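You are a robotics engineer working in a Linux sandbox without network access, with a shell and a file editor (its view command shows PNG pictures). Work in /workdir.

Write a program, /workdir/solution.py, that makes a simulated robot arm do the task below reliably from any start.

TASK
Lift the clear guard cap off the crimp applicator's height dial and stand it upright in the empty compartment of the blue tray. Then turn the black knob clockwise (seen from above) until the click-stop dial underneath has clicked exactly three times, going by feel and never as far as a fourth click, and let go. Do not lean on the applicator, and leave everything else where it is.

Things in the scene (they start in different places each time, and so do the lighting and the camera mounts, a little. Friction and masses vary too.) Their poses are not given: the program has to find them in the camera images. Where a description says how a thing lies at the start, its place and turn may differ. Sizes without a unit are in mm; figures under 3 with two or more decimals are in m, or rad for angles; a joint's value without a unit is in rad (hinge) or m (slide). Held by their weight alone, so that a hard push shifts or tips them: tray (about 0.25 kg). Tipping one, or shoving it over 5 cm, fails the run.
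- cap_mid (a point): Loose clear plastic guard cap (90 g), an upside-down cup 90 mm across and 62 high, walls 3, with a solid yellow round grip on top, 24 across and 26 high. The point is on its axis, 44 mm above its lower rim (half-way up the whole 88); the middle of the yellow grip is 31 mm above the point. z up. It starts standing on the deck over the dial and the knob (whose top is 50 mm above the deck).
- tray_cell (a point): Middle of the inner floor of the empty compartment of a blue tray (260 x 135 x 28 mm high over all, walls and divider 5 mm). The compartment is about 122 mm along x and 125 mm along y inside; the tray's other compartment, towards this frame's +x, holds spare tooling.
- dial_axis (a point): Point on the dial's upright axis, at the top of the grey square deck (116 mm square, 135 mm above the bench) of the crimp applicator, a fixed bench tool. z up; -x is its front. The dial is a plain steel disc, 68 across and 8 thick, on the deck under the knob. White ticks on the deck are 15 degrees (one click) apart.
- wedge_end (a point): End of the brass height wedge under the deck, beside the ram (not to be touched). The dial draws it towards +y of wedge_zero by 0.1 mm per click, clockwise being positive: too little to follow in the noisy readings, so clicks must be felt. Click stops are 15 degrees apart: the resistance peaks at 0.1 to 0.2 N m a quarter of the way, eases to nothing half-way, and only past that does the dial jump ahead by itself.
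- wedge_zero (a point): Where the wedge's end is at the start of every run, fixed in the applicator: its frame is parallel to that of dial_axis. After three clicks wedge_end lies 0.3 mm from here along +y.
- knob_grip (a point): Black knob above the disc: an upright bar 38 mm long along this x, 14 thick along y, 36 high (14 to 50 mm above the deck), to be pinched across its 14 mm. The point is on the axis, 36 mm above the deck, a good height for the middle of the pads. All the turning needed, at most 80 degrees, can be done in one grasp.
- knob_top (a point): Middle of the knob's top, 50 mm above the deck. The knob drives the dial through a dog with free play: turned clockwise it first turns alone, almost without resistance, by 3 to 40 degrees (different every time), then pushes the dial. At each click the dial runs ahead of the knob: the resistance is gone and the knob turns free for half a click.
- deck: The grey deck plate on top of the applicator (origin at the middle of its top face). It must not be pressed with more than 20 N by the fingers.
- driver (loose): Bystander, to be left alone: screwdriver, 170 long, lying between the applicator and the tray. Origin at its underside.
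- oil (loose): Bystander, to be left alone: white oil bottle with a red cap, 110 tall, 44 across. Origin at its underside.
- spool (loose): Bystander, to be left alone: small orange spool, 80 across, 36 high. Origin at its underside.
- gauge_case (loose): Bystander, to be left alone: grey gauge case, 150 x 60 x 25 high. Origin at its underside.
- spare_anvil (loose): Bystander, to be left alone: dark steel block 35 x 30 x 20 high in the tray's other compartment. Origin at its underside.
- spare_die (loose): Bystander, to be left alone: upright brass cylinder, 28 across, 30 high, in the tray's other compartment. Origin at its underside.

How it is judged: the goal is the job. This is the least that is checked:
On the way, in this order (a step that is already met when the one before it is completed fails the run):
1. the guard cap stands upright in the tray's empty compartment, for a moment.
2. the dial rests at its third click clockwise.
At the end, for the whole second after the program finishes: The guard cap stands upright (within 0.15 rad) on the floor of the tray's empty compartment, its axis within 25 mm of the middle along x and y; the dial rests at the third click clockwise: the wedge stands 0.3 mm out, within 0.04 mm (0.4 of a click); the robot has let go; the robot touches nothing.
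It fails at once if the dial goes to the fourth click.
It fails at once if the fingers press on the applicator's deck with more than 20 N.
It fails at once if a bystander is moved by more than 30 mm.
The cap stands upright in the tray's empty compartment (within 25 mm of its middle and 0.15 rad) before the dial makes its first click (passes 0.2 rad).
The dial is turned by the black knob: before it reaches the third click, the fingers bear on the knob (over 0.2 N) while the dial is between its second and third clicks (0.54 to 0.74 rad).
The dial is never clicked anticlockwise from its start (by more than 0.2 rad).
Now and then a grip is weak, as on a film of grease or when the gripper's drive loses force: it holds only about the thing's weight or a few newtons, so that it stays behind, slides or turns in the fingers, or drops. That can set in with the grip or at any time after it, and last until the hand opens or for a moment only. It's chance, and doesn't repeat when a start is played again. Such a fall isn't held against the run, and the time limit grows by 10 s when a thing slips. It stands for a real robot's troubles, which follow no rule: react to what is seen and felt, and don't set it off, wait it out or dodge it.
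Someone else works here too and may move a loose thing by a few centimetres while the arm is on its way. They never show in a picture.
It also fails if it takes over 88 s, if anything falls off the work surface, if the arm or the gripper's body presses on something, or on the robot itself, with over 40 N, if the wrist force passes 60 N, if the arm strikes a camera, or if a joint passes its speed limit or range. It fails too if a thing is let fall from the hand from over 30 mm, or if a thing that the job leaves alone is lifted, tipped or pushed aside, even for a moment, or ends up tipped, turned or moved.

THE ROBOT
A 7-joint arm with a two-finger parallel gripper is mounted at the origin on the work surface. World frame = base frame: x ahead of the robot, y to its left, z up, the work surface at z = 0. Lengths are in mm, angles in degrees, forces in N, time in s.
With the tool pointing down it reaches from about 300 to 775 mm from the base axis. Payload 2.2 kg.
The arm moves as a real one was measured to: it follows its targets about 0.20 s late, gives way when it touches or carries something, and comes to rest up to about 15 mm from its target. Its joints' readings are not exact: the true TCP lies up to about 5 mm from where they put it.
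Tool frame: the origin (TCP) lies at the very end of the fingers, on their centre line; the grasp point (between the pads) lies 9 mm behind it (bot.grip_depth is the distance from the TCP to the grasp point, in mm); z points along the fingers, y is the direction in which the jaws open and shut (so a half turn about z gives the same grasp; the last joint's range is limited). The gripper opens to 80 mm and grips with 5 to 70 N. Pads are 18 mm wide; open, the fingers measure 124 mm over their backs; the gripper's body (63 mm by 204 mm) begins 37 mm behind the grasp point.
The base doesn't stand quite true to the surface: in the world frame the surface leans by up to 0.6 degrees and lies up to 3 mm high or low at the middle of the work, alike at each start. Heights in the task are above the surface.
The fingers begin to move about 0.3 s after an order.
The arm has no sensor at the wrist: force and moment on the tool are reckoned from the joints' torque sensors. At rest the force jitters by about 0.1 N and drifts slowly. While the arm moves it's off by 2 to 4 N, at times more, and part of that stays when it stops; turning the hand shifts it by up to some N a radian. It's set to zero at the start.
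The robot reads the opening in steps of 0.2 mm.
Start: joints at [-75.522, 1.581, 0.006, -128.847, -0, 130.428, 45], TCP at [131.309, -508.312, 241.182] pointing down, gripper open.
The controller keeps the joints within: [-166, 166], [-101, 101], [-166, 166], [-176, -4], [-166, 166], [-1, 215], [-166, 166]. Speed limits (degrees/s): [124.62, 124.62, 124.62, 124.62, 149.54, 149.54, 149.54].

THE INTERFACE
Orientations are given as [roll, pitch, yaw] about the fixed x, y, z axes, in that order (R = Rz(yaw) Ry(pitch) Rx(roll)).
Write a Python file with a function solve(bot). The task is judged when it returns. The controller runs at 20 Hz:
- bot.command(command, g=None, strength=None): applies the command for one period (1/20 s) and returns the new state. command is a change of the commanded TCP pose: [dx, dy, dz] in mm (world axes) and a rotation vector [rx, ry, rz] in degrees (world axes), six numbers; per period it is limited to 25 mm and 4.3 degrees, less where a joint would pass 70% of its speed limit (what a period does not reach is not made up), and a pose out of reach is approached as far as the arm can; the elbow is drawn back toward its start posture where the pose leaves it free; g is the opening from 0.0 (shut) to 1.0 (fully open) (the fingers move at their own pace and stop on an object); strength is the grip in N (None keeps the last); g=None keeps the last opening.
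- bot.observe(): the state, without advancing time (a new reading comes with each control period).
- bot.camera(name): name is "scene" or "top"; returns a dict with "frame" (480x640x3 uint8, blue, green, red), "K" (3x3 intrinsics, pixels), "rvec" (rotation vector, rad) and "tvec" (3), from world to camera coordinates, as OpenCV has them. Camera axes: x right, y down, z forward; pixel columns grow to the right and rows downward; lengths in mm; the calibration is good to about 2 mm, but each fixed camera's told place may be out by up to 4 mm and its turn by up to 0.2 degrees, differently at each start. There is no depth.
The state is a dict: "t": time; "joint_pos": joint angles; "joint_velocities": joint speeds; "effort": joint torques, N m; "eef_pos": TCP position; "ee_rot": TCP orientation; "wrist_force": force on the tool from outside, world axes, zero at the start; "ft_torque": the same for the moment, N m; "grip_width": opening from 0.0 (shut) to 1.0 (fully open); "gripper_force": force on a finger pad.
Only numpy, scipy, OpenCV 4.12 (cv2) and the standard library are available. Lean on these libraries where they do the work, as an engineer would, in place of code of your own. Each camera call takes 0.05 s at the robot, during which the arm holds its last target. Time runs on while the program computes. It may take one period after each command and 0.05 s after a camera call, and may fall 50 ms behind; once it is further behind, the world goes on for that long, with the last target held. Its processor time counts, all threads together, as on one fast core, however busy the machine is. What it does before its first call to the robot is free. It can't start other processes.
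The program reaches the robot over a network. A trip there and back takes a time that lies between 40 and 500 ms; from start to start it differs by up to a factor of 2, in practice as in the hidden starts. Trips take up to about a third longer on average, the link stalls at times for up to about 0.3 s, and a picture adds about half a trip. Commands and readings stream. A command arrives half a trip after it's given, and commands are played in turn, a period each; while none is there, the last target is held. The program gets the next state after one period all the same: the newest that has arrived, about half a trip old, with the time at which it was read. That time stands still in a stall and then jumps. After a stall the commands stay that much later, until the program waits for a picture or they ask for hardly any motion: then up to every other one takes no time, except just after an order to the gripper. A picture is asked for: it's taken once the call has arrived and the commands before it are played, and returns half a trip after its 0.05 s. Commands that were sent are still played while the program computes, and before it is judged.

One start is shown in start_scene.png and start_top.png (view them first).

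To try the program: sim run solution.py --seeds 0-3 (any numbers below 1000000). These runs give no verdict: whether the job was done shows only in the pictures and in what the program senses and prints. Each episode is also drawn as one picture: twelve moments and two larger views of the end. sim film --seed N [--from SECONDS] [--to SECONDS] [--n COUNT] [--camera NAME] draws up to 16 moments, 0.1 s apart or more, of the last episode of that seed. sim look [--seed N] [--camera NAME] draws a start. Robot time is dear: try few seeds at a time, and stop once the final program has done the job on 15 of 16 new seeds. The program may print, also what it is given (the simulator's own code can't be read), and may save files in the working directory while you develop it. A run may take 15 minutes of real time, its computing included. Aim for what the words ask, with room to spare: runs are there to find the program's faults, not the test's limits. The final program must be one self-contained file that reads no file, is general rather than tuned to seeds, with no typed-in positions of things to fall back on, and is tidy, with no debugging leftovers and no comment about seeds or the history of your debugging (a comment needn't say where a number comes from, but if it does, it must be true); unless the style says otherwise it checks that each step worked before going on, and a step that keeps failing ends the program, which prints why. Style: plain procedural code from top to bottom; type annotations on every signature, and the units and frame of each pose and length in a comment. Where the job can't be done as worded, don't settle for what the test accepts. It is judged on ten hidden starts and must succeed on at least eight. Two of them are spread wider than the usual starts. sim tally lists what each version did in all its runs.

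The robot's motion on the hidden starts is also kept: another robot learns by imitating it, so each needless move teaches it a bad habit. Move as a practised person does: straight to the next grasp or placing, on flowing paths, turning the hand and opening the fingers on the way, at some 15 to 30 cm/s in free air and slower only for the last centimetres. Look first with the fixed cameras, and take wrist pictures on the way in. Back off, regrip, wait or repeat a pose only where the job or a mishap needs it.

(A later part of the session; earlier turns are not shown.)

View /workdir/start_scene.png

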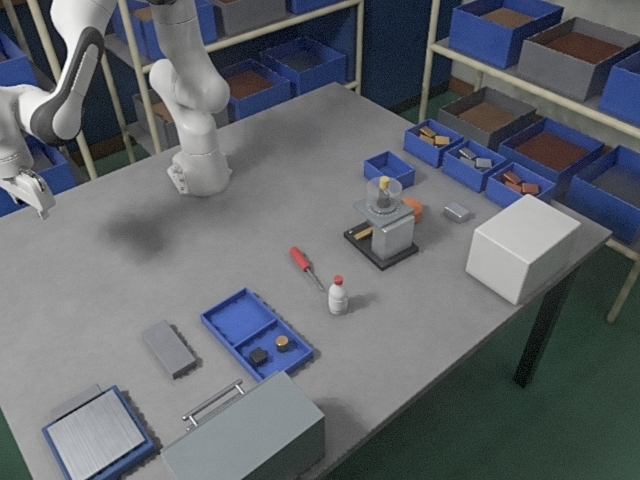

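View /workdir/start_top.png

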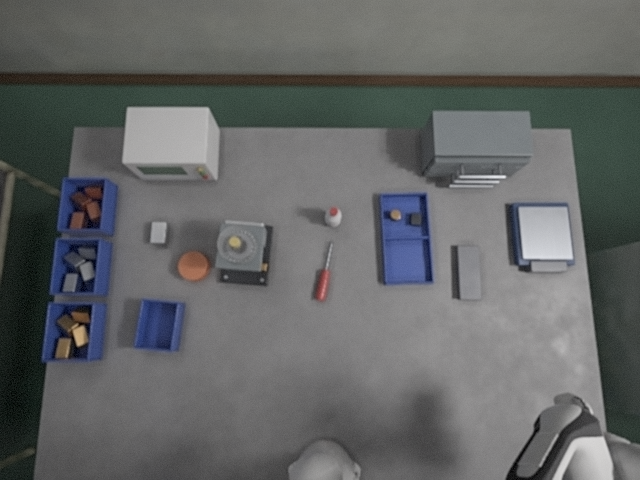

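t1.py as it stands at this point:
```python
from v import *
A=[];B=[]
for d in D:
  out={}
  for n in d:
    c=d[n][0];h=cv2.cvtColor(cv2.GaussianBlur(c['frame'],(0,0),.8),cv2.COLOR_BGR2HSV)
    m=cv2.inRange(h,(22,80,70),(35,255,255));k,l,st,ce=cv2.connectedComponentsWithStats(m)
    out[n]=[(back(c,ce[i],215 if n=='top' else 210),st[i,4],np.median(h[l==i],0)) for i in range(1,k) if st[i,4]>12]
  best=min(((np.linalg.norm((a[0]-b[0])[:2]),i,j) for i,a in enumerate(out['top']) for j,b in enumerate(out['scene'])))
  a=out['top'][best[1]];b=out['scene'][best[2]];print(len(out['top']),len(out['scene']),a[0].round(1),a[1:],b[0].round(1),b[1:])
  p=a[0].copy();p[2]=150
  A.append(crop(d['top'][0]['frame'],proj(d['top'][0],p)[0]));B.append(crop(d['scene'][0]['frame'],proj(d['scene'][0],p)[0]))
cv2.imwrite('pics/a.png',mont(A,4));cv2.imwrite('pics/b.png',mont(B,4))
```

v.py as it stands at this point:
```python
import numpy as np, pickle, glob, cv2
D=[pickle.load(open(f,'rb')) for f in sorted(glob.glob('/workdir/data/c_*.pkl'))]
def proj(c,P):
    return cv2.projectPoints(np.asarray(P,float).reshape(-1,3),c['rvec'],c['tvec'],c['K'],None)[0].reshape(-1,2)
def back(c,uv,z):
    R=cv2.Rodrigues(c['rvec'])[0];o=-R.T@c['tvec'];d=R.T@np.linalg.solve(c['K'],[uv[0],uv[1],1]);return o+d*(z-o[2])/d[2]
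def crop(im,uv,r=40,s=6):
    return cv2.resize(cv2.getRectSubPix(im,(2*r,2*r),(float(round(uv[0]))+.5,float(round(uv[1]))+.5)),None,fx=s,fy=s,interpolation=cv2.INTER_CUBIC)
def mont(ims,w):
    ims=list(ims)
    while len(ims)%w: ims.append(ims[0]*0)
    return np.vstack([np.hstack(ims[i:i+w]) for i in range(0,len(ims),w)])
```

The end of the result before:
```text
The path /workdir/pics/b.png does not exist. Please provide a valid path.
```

```bash
cd /workdir; sed -i 's/(22,80,70)/(19,60,70)/' t1.py; python3 t1.py
```

View /workdir/pics/a.png

View /workdir/pics/b.png

```text
1 2 [ 611.6 -169.1  215. ] (np.int32(52), array([ 27. ,  69.5, 211.5])) [ 621.  -180.6  210. ] (np.int32(82), array([ 27.,  89., 106.]))
4 4 [529.1 206.1 215. ] (np.int32(56), array([ 25.,  71., 203.])) [515.6 211.9 210. ] (np.int32(52), array([ 27. ,  72. , 117.5]))
3 2 [579.3 144.1 215. ] (np.int32(59), array([ 23.,  72., 188.])) [572.4 149.5 210. ] (np.int32(109), array([ 23.,  91., 150.]))
4 4 [ 553.8 -124.8  215. ] (np.int32(70), array([ 21. ,  74.5, 179.5])) [ 553.  -122.5  210. ] (np.int32(133), array([ 22.,  96., 158.]))
1 3 [657.7 121.  215. ] (np.int32(61), array([ 23.,  73., 196.])) [653.9 127.6 210. ] (np.int32(101), array([ 23.,  89., 149.]))
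5 3 [ 577.8 -264.1  215. ] (np.int32(76), array([ 23.,  75., 171.])) [ 577.3 -265.7  210. ] (np.int32(140), array([ 23.,  98., 146.]))
3 3 [639.  261.3 215. ] (np.int32(61), array([ 24.,  73., 183.])) [638.2 266.7 210. ] (np.int32(102), array([ 22. ,  97. , 147.5]))
7 4 [588.  338.5 215. ] (np.int32(74), array([ 26.,  73., 180.])) [596.1 333.6 210. ] (np.int32(73), array([ 28.,  84., 162.]))
2 3 [ 644.1 -268.8  215. ] (np.int32(80), array([ 21.,  76., 175.])) [ 635.5 -267.1  210. ] (np.int32(152), array([ 22. ,  96.5, 145. ]))
4 3 [530.8 -90.8 215. ] (np.int32(60), array([ 24.,  70., 189.])) [529.8 -86.1 210. ] (np.int32(122), array([ 24. ,  90.5, 174.5]))
1 4 [515.4 166.9 215. ] (np.int32(40), array([ 28. ,  69.5, 187. ])) [520.4 168.8 210. ] (np.int32(36), array([ 28.,  72., 119.]))
2 1 [472.4 185.8 215. ] (np.int32(57), array([ 28.,  71., 191.])) [471.8 184.8 210. ] (np.int32(83), array([ 28.,  87., 142.]))
```

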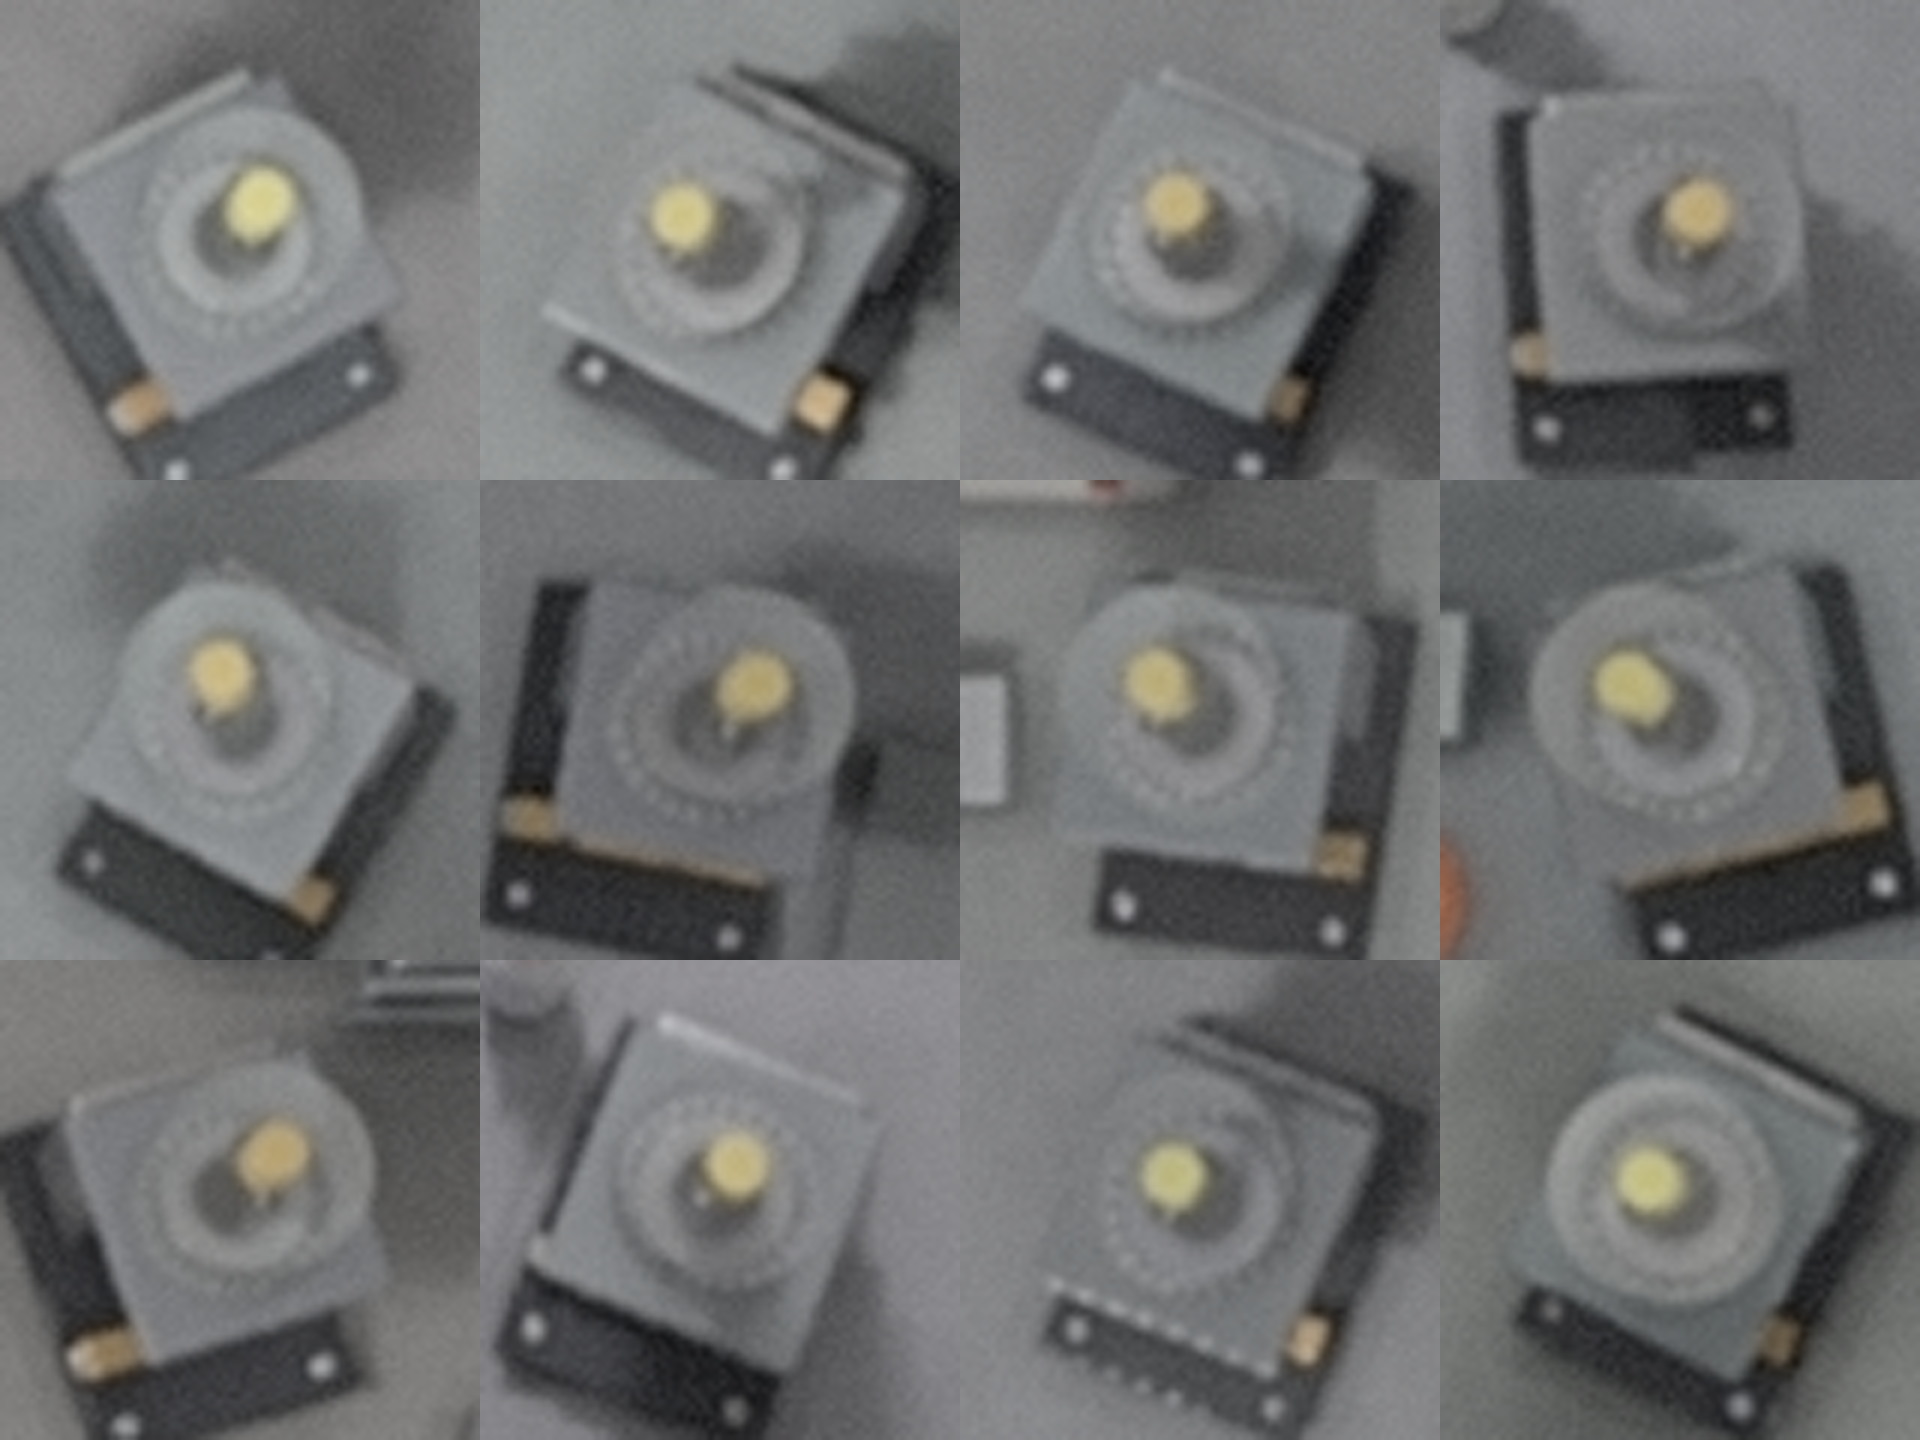

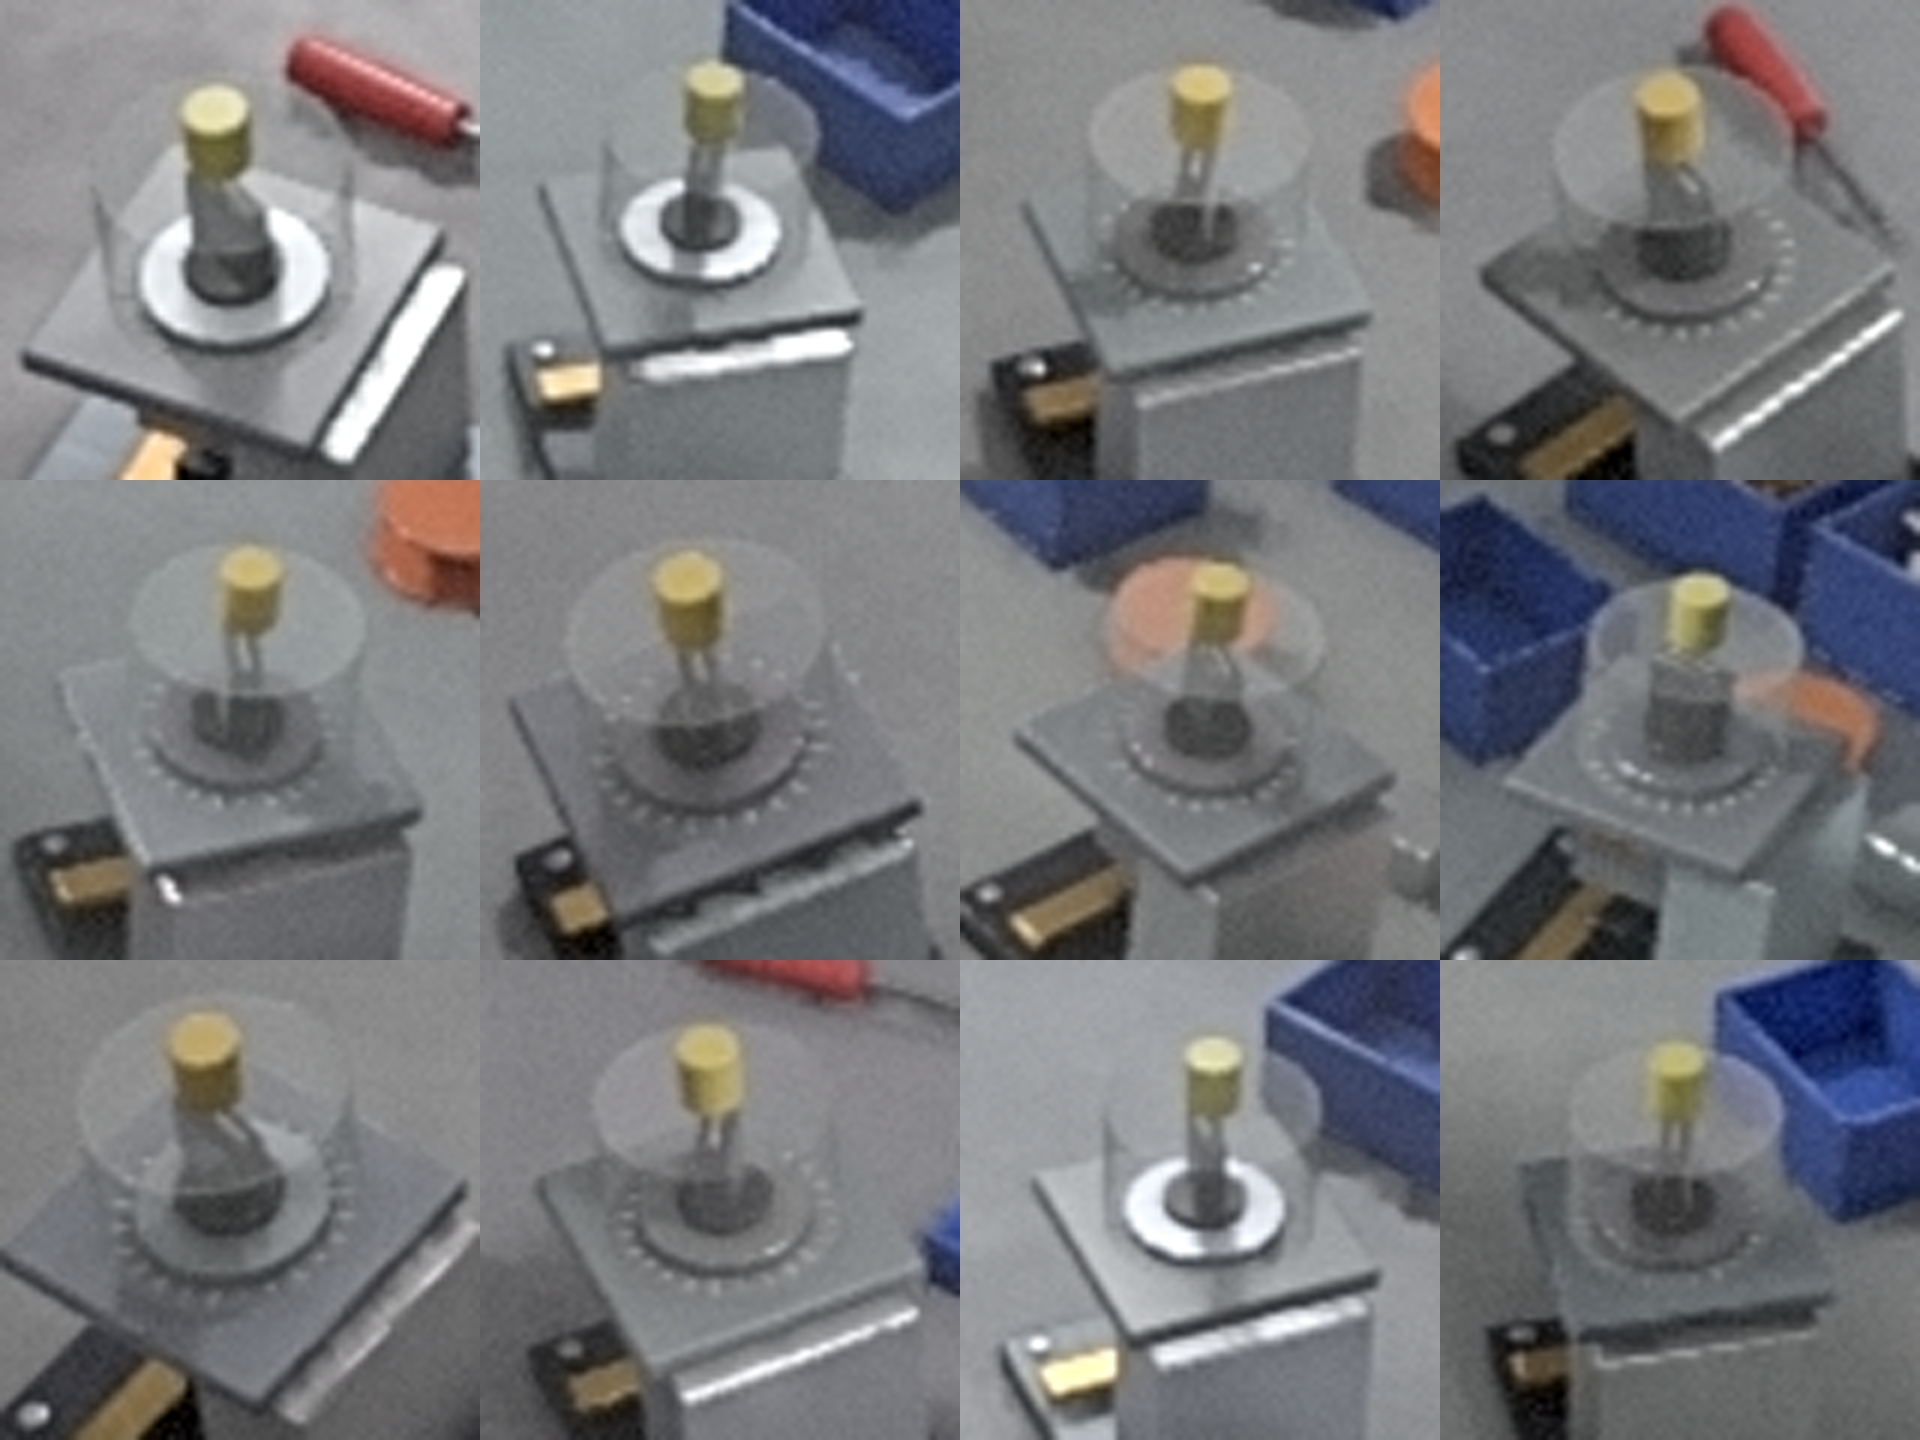

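```bash
cd /workdir; cat > perc.py <<'E'
import cv2
import numpy as np
from scipy.ndimage import map_coordinates
from scipy.optimize import least_squares, minimize
from scipy.spatial.transform import Rotation

DECK_Z=135.0; GRIP_ABOVE_RIM=75.0
TRAY_SIZE=np.array([260.0,135.0,28.0]); CELL_OFFSET=63.75

def project(view, points):
    cam = np.asarray(points, float) @ cv2.Rodrigues(view["rvec"])[0].T + view["tvec"]
    pix = cam @ view["K"].T
    return pix[..., :2] / pix[..., 2:]
def eye(view):
    return -cv2.Rodrigues(view["rvec"])[0].T @ view["tvec"]
def back_project(view, pixel, z):
    ray = cv2.Rodrigues(view["rvec"])[0].T @ np.linalg.solve(view["K"], [*pixel, 1.0])
    return eye(view) + ray * (z - eye(view)[2]) / ray[2]
def place(pose, local):
    return Rotation.from_euler("z", pose[2], degrees=True).apply(local) + [pose[0], pose[1], 0.0]
def sample(image, pixels):
    return map_coordinates(image, [pixels[..., 1], pixels[..., 0]], order=1, mode="nearest")

def yellow_blobs(view):
    b, g, r = cv2.split(cv2.GaussianBlur(view["frame"], (0, 0), 0.7).astype(np.float32))
    yellow = (g - b > 0.2 * g + 4) & (r - g < 0.75 * (g - b)) & (g - r < 0.3 * (g - b)) & (g > 55)
    n, _, stats, centres = cv2.connectedComponentsWithStats(cv2.morphologyEx(yellow.astype(np.uint8), cv2.MORPH_OPEN, np.ones((3,3),np.uint8)))
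    return [(centres[i],stats[i,4]) for i in range(1, n) if 15 <= stats[i, 4] <= 300]

def blueness(view):
    b, g, r = cv2.split(cv2.GaussianBlur(view["frame"], (0, 0), 0.7).astype(np.float32))
    return np.clip(((b - (g + r) / 2) / (b + 20) - 0.1) / 0.2, 0, 1)

def search_tray(view):
    xs, ys = np.arange(200, 900, 5.0), np.arange(-600, 600, 5.0)
    grid = np.stack([*np.meshgrid(xs, ys), np.full((len(ys), len(xs)), 20.0)], -1)
    plan = sample(blueness(view), project(view, grid))
    u, v = np.meshgrid(*[np.arange(-170, 171, 5.0)] * 2)
    best=(-1e9,)
    for yaw in range(-90, 90, 6):
        c, s = np.cos(np.radians(yaw)), np.sin(np.radians(yaw))
        out = np.maximum(abs(c * u + s * v) - 130, abs(c * v - s * u) - 67.5)
        kernel = (out < 0) / (out < 0).sum() - ((out > 3) & (out < 20)) / ((out > 3) & (out < 20)).sum()
        fit = cv2.filter2D(plan, -1, kernel, borderType=cv2.BORDER_CONSTANT)
        _, score, _, (i, j) = cv2.minMaxLoc(fit)
        best=max(best,(score,xs[i],ys[j],yaw))
    return best

def tray_outline(view, pose):
    corners = place(pose, [[x*130, y*67.5, z] for x in (-1,1) for y in (-1,1) for z in (0,28)])
    hull = cv2.convexHull(project(view, corners).astype(np.float32))[:,0].astype(float)
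    return hull
E
cat > t2.py <<'E'
from v import *
from perc import *
import time
A=[]
for d in D:
  t,s=d['top'][0],d['scene'][0]
  a,b=yellow_blobs(t),yellow_blobs(s)
  pr=sorted((np.linalg.norm(back_project(t,p[0],210)-back_project(s,q[0],210)),i,j) for i,p in enumerate(a) for j,q in enumerate(b))
  _,i,j=pr[0]
  t0=time.time();r=search_tray(t)
  print(len(a),len(b),np.round([p[0] for p in pr[:2]]),a[i][1],b[j][1],back_project(t,a[i][0],210).round(1),(back_project(s,b[j][0],210)-back_project(t,a[i][0],210)).round(1),np.round(r,2),round(time.time()-t0,3))
  for v in (t,s):
    c=project(v,[r[1],r[2],10]).round();im=crop(v['frame'],c,64,3)
    h=(tray_outline(v,r[1:])-c+63.5)*3-.5+0
    cv2.polylines(im,[h.round().astype(np.int32)],True,(0,255,255));A.append(im)
cv2.imwrite('pics/a.png',mont(A,6))
E
python3 t2.py
```

View /workdir/pics/a.png

```text
1 2 [ 14. 170.] 48 67 [ 612.5 -170.6  210. ] [ 9.4 -9.8 -0. ] [  0.87 630.   230.     0.  ] 0.095
4 3 [ 14. 157.] 40 45 [529.3 206.9 210. ] [-12.9   5.3   0. ] [  0.89 560.   -75.     6.  ] 0.09
4 4 [ 10. 174.] 31 84 [581.5 145.  210. ] [-9.2  4.4  0. ] [   0.84  500.   -280.    -18.  ] 0.092
3 3 [  4. 160.] 34 106 [ 555.6 -125.4  210. ] [-2.5  3.   0. ] [  0.84 570.   265.   -12.  ] 0.091
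3 4 [  9. 163.] 36 78 [659.7 121.7 210. ] [-5.9  6.3  0. ] [   0.88  525.   -280.    -12.  ] 0.101
4 3 [  2. 134.] 47 121 [ 579.3 -265.6  210. ] [-1.8  0.2  0. ] [  0.87 655.   215.   -18.  ] 0.074
3 5 [  3. 157.] 41 92 [640.6 263.1 210. ] [-1.9  2.7  0. ] [   0.86  495.   -255.     -6.  ] 0.087
3 3 [  9. 133.] 58 72 [589.2 340.  210. ] [ 6.7 -6.3  0. ] [   0.88  560.   -200.     -6.  ] 0.095
3 3 [ 11. 133.] 39 119 [ 645.8 -270.1  210. ] [-10.3   2.9   0. ] [  0.89 655.   140.    12.  ] 0.095
3 2 [  7. 184.] 33 101 [532.6 -92.1 210. ] [-2.8  6.3  0. ] [  0.88 620.   120.    12.  ] 0.093
3 3 [  4. 176.] 34 32 [516.4 167.5 210. ] [3.1 1.8 0. ] [   0.88  570.   -250.     12.  ] 0.095
3 3 [  3. 176.] 52 80 [473.1 187.1 210. ] [-1.1 -2.6  0. ] [   0.91  560.   -210.    -12.  ] 0.08
```

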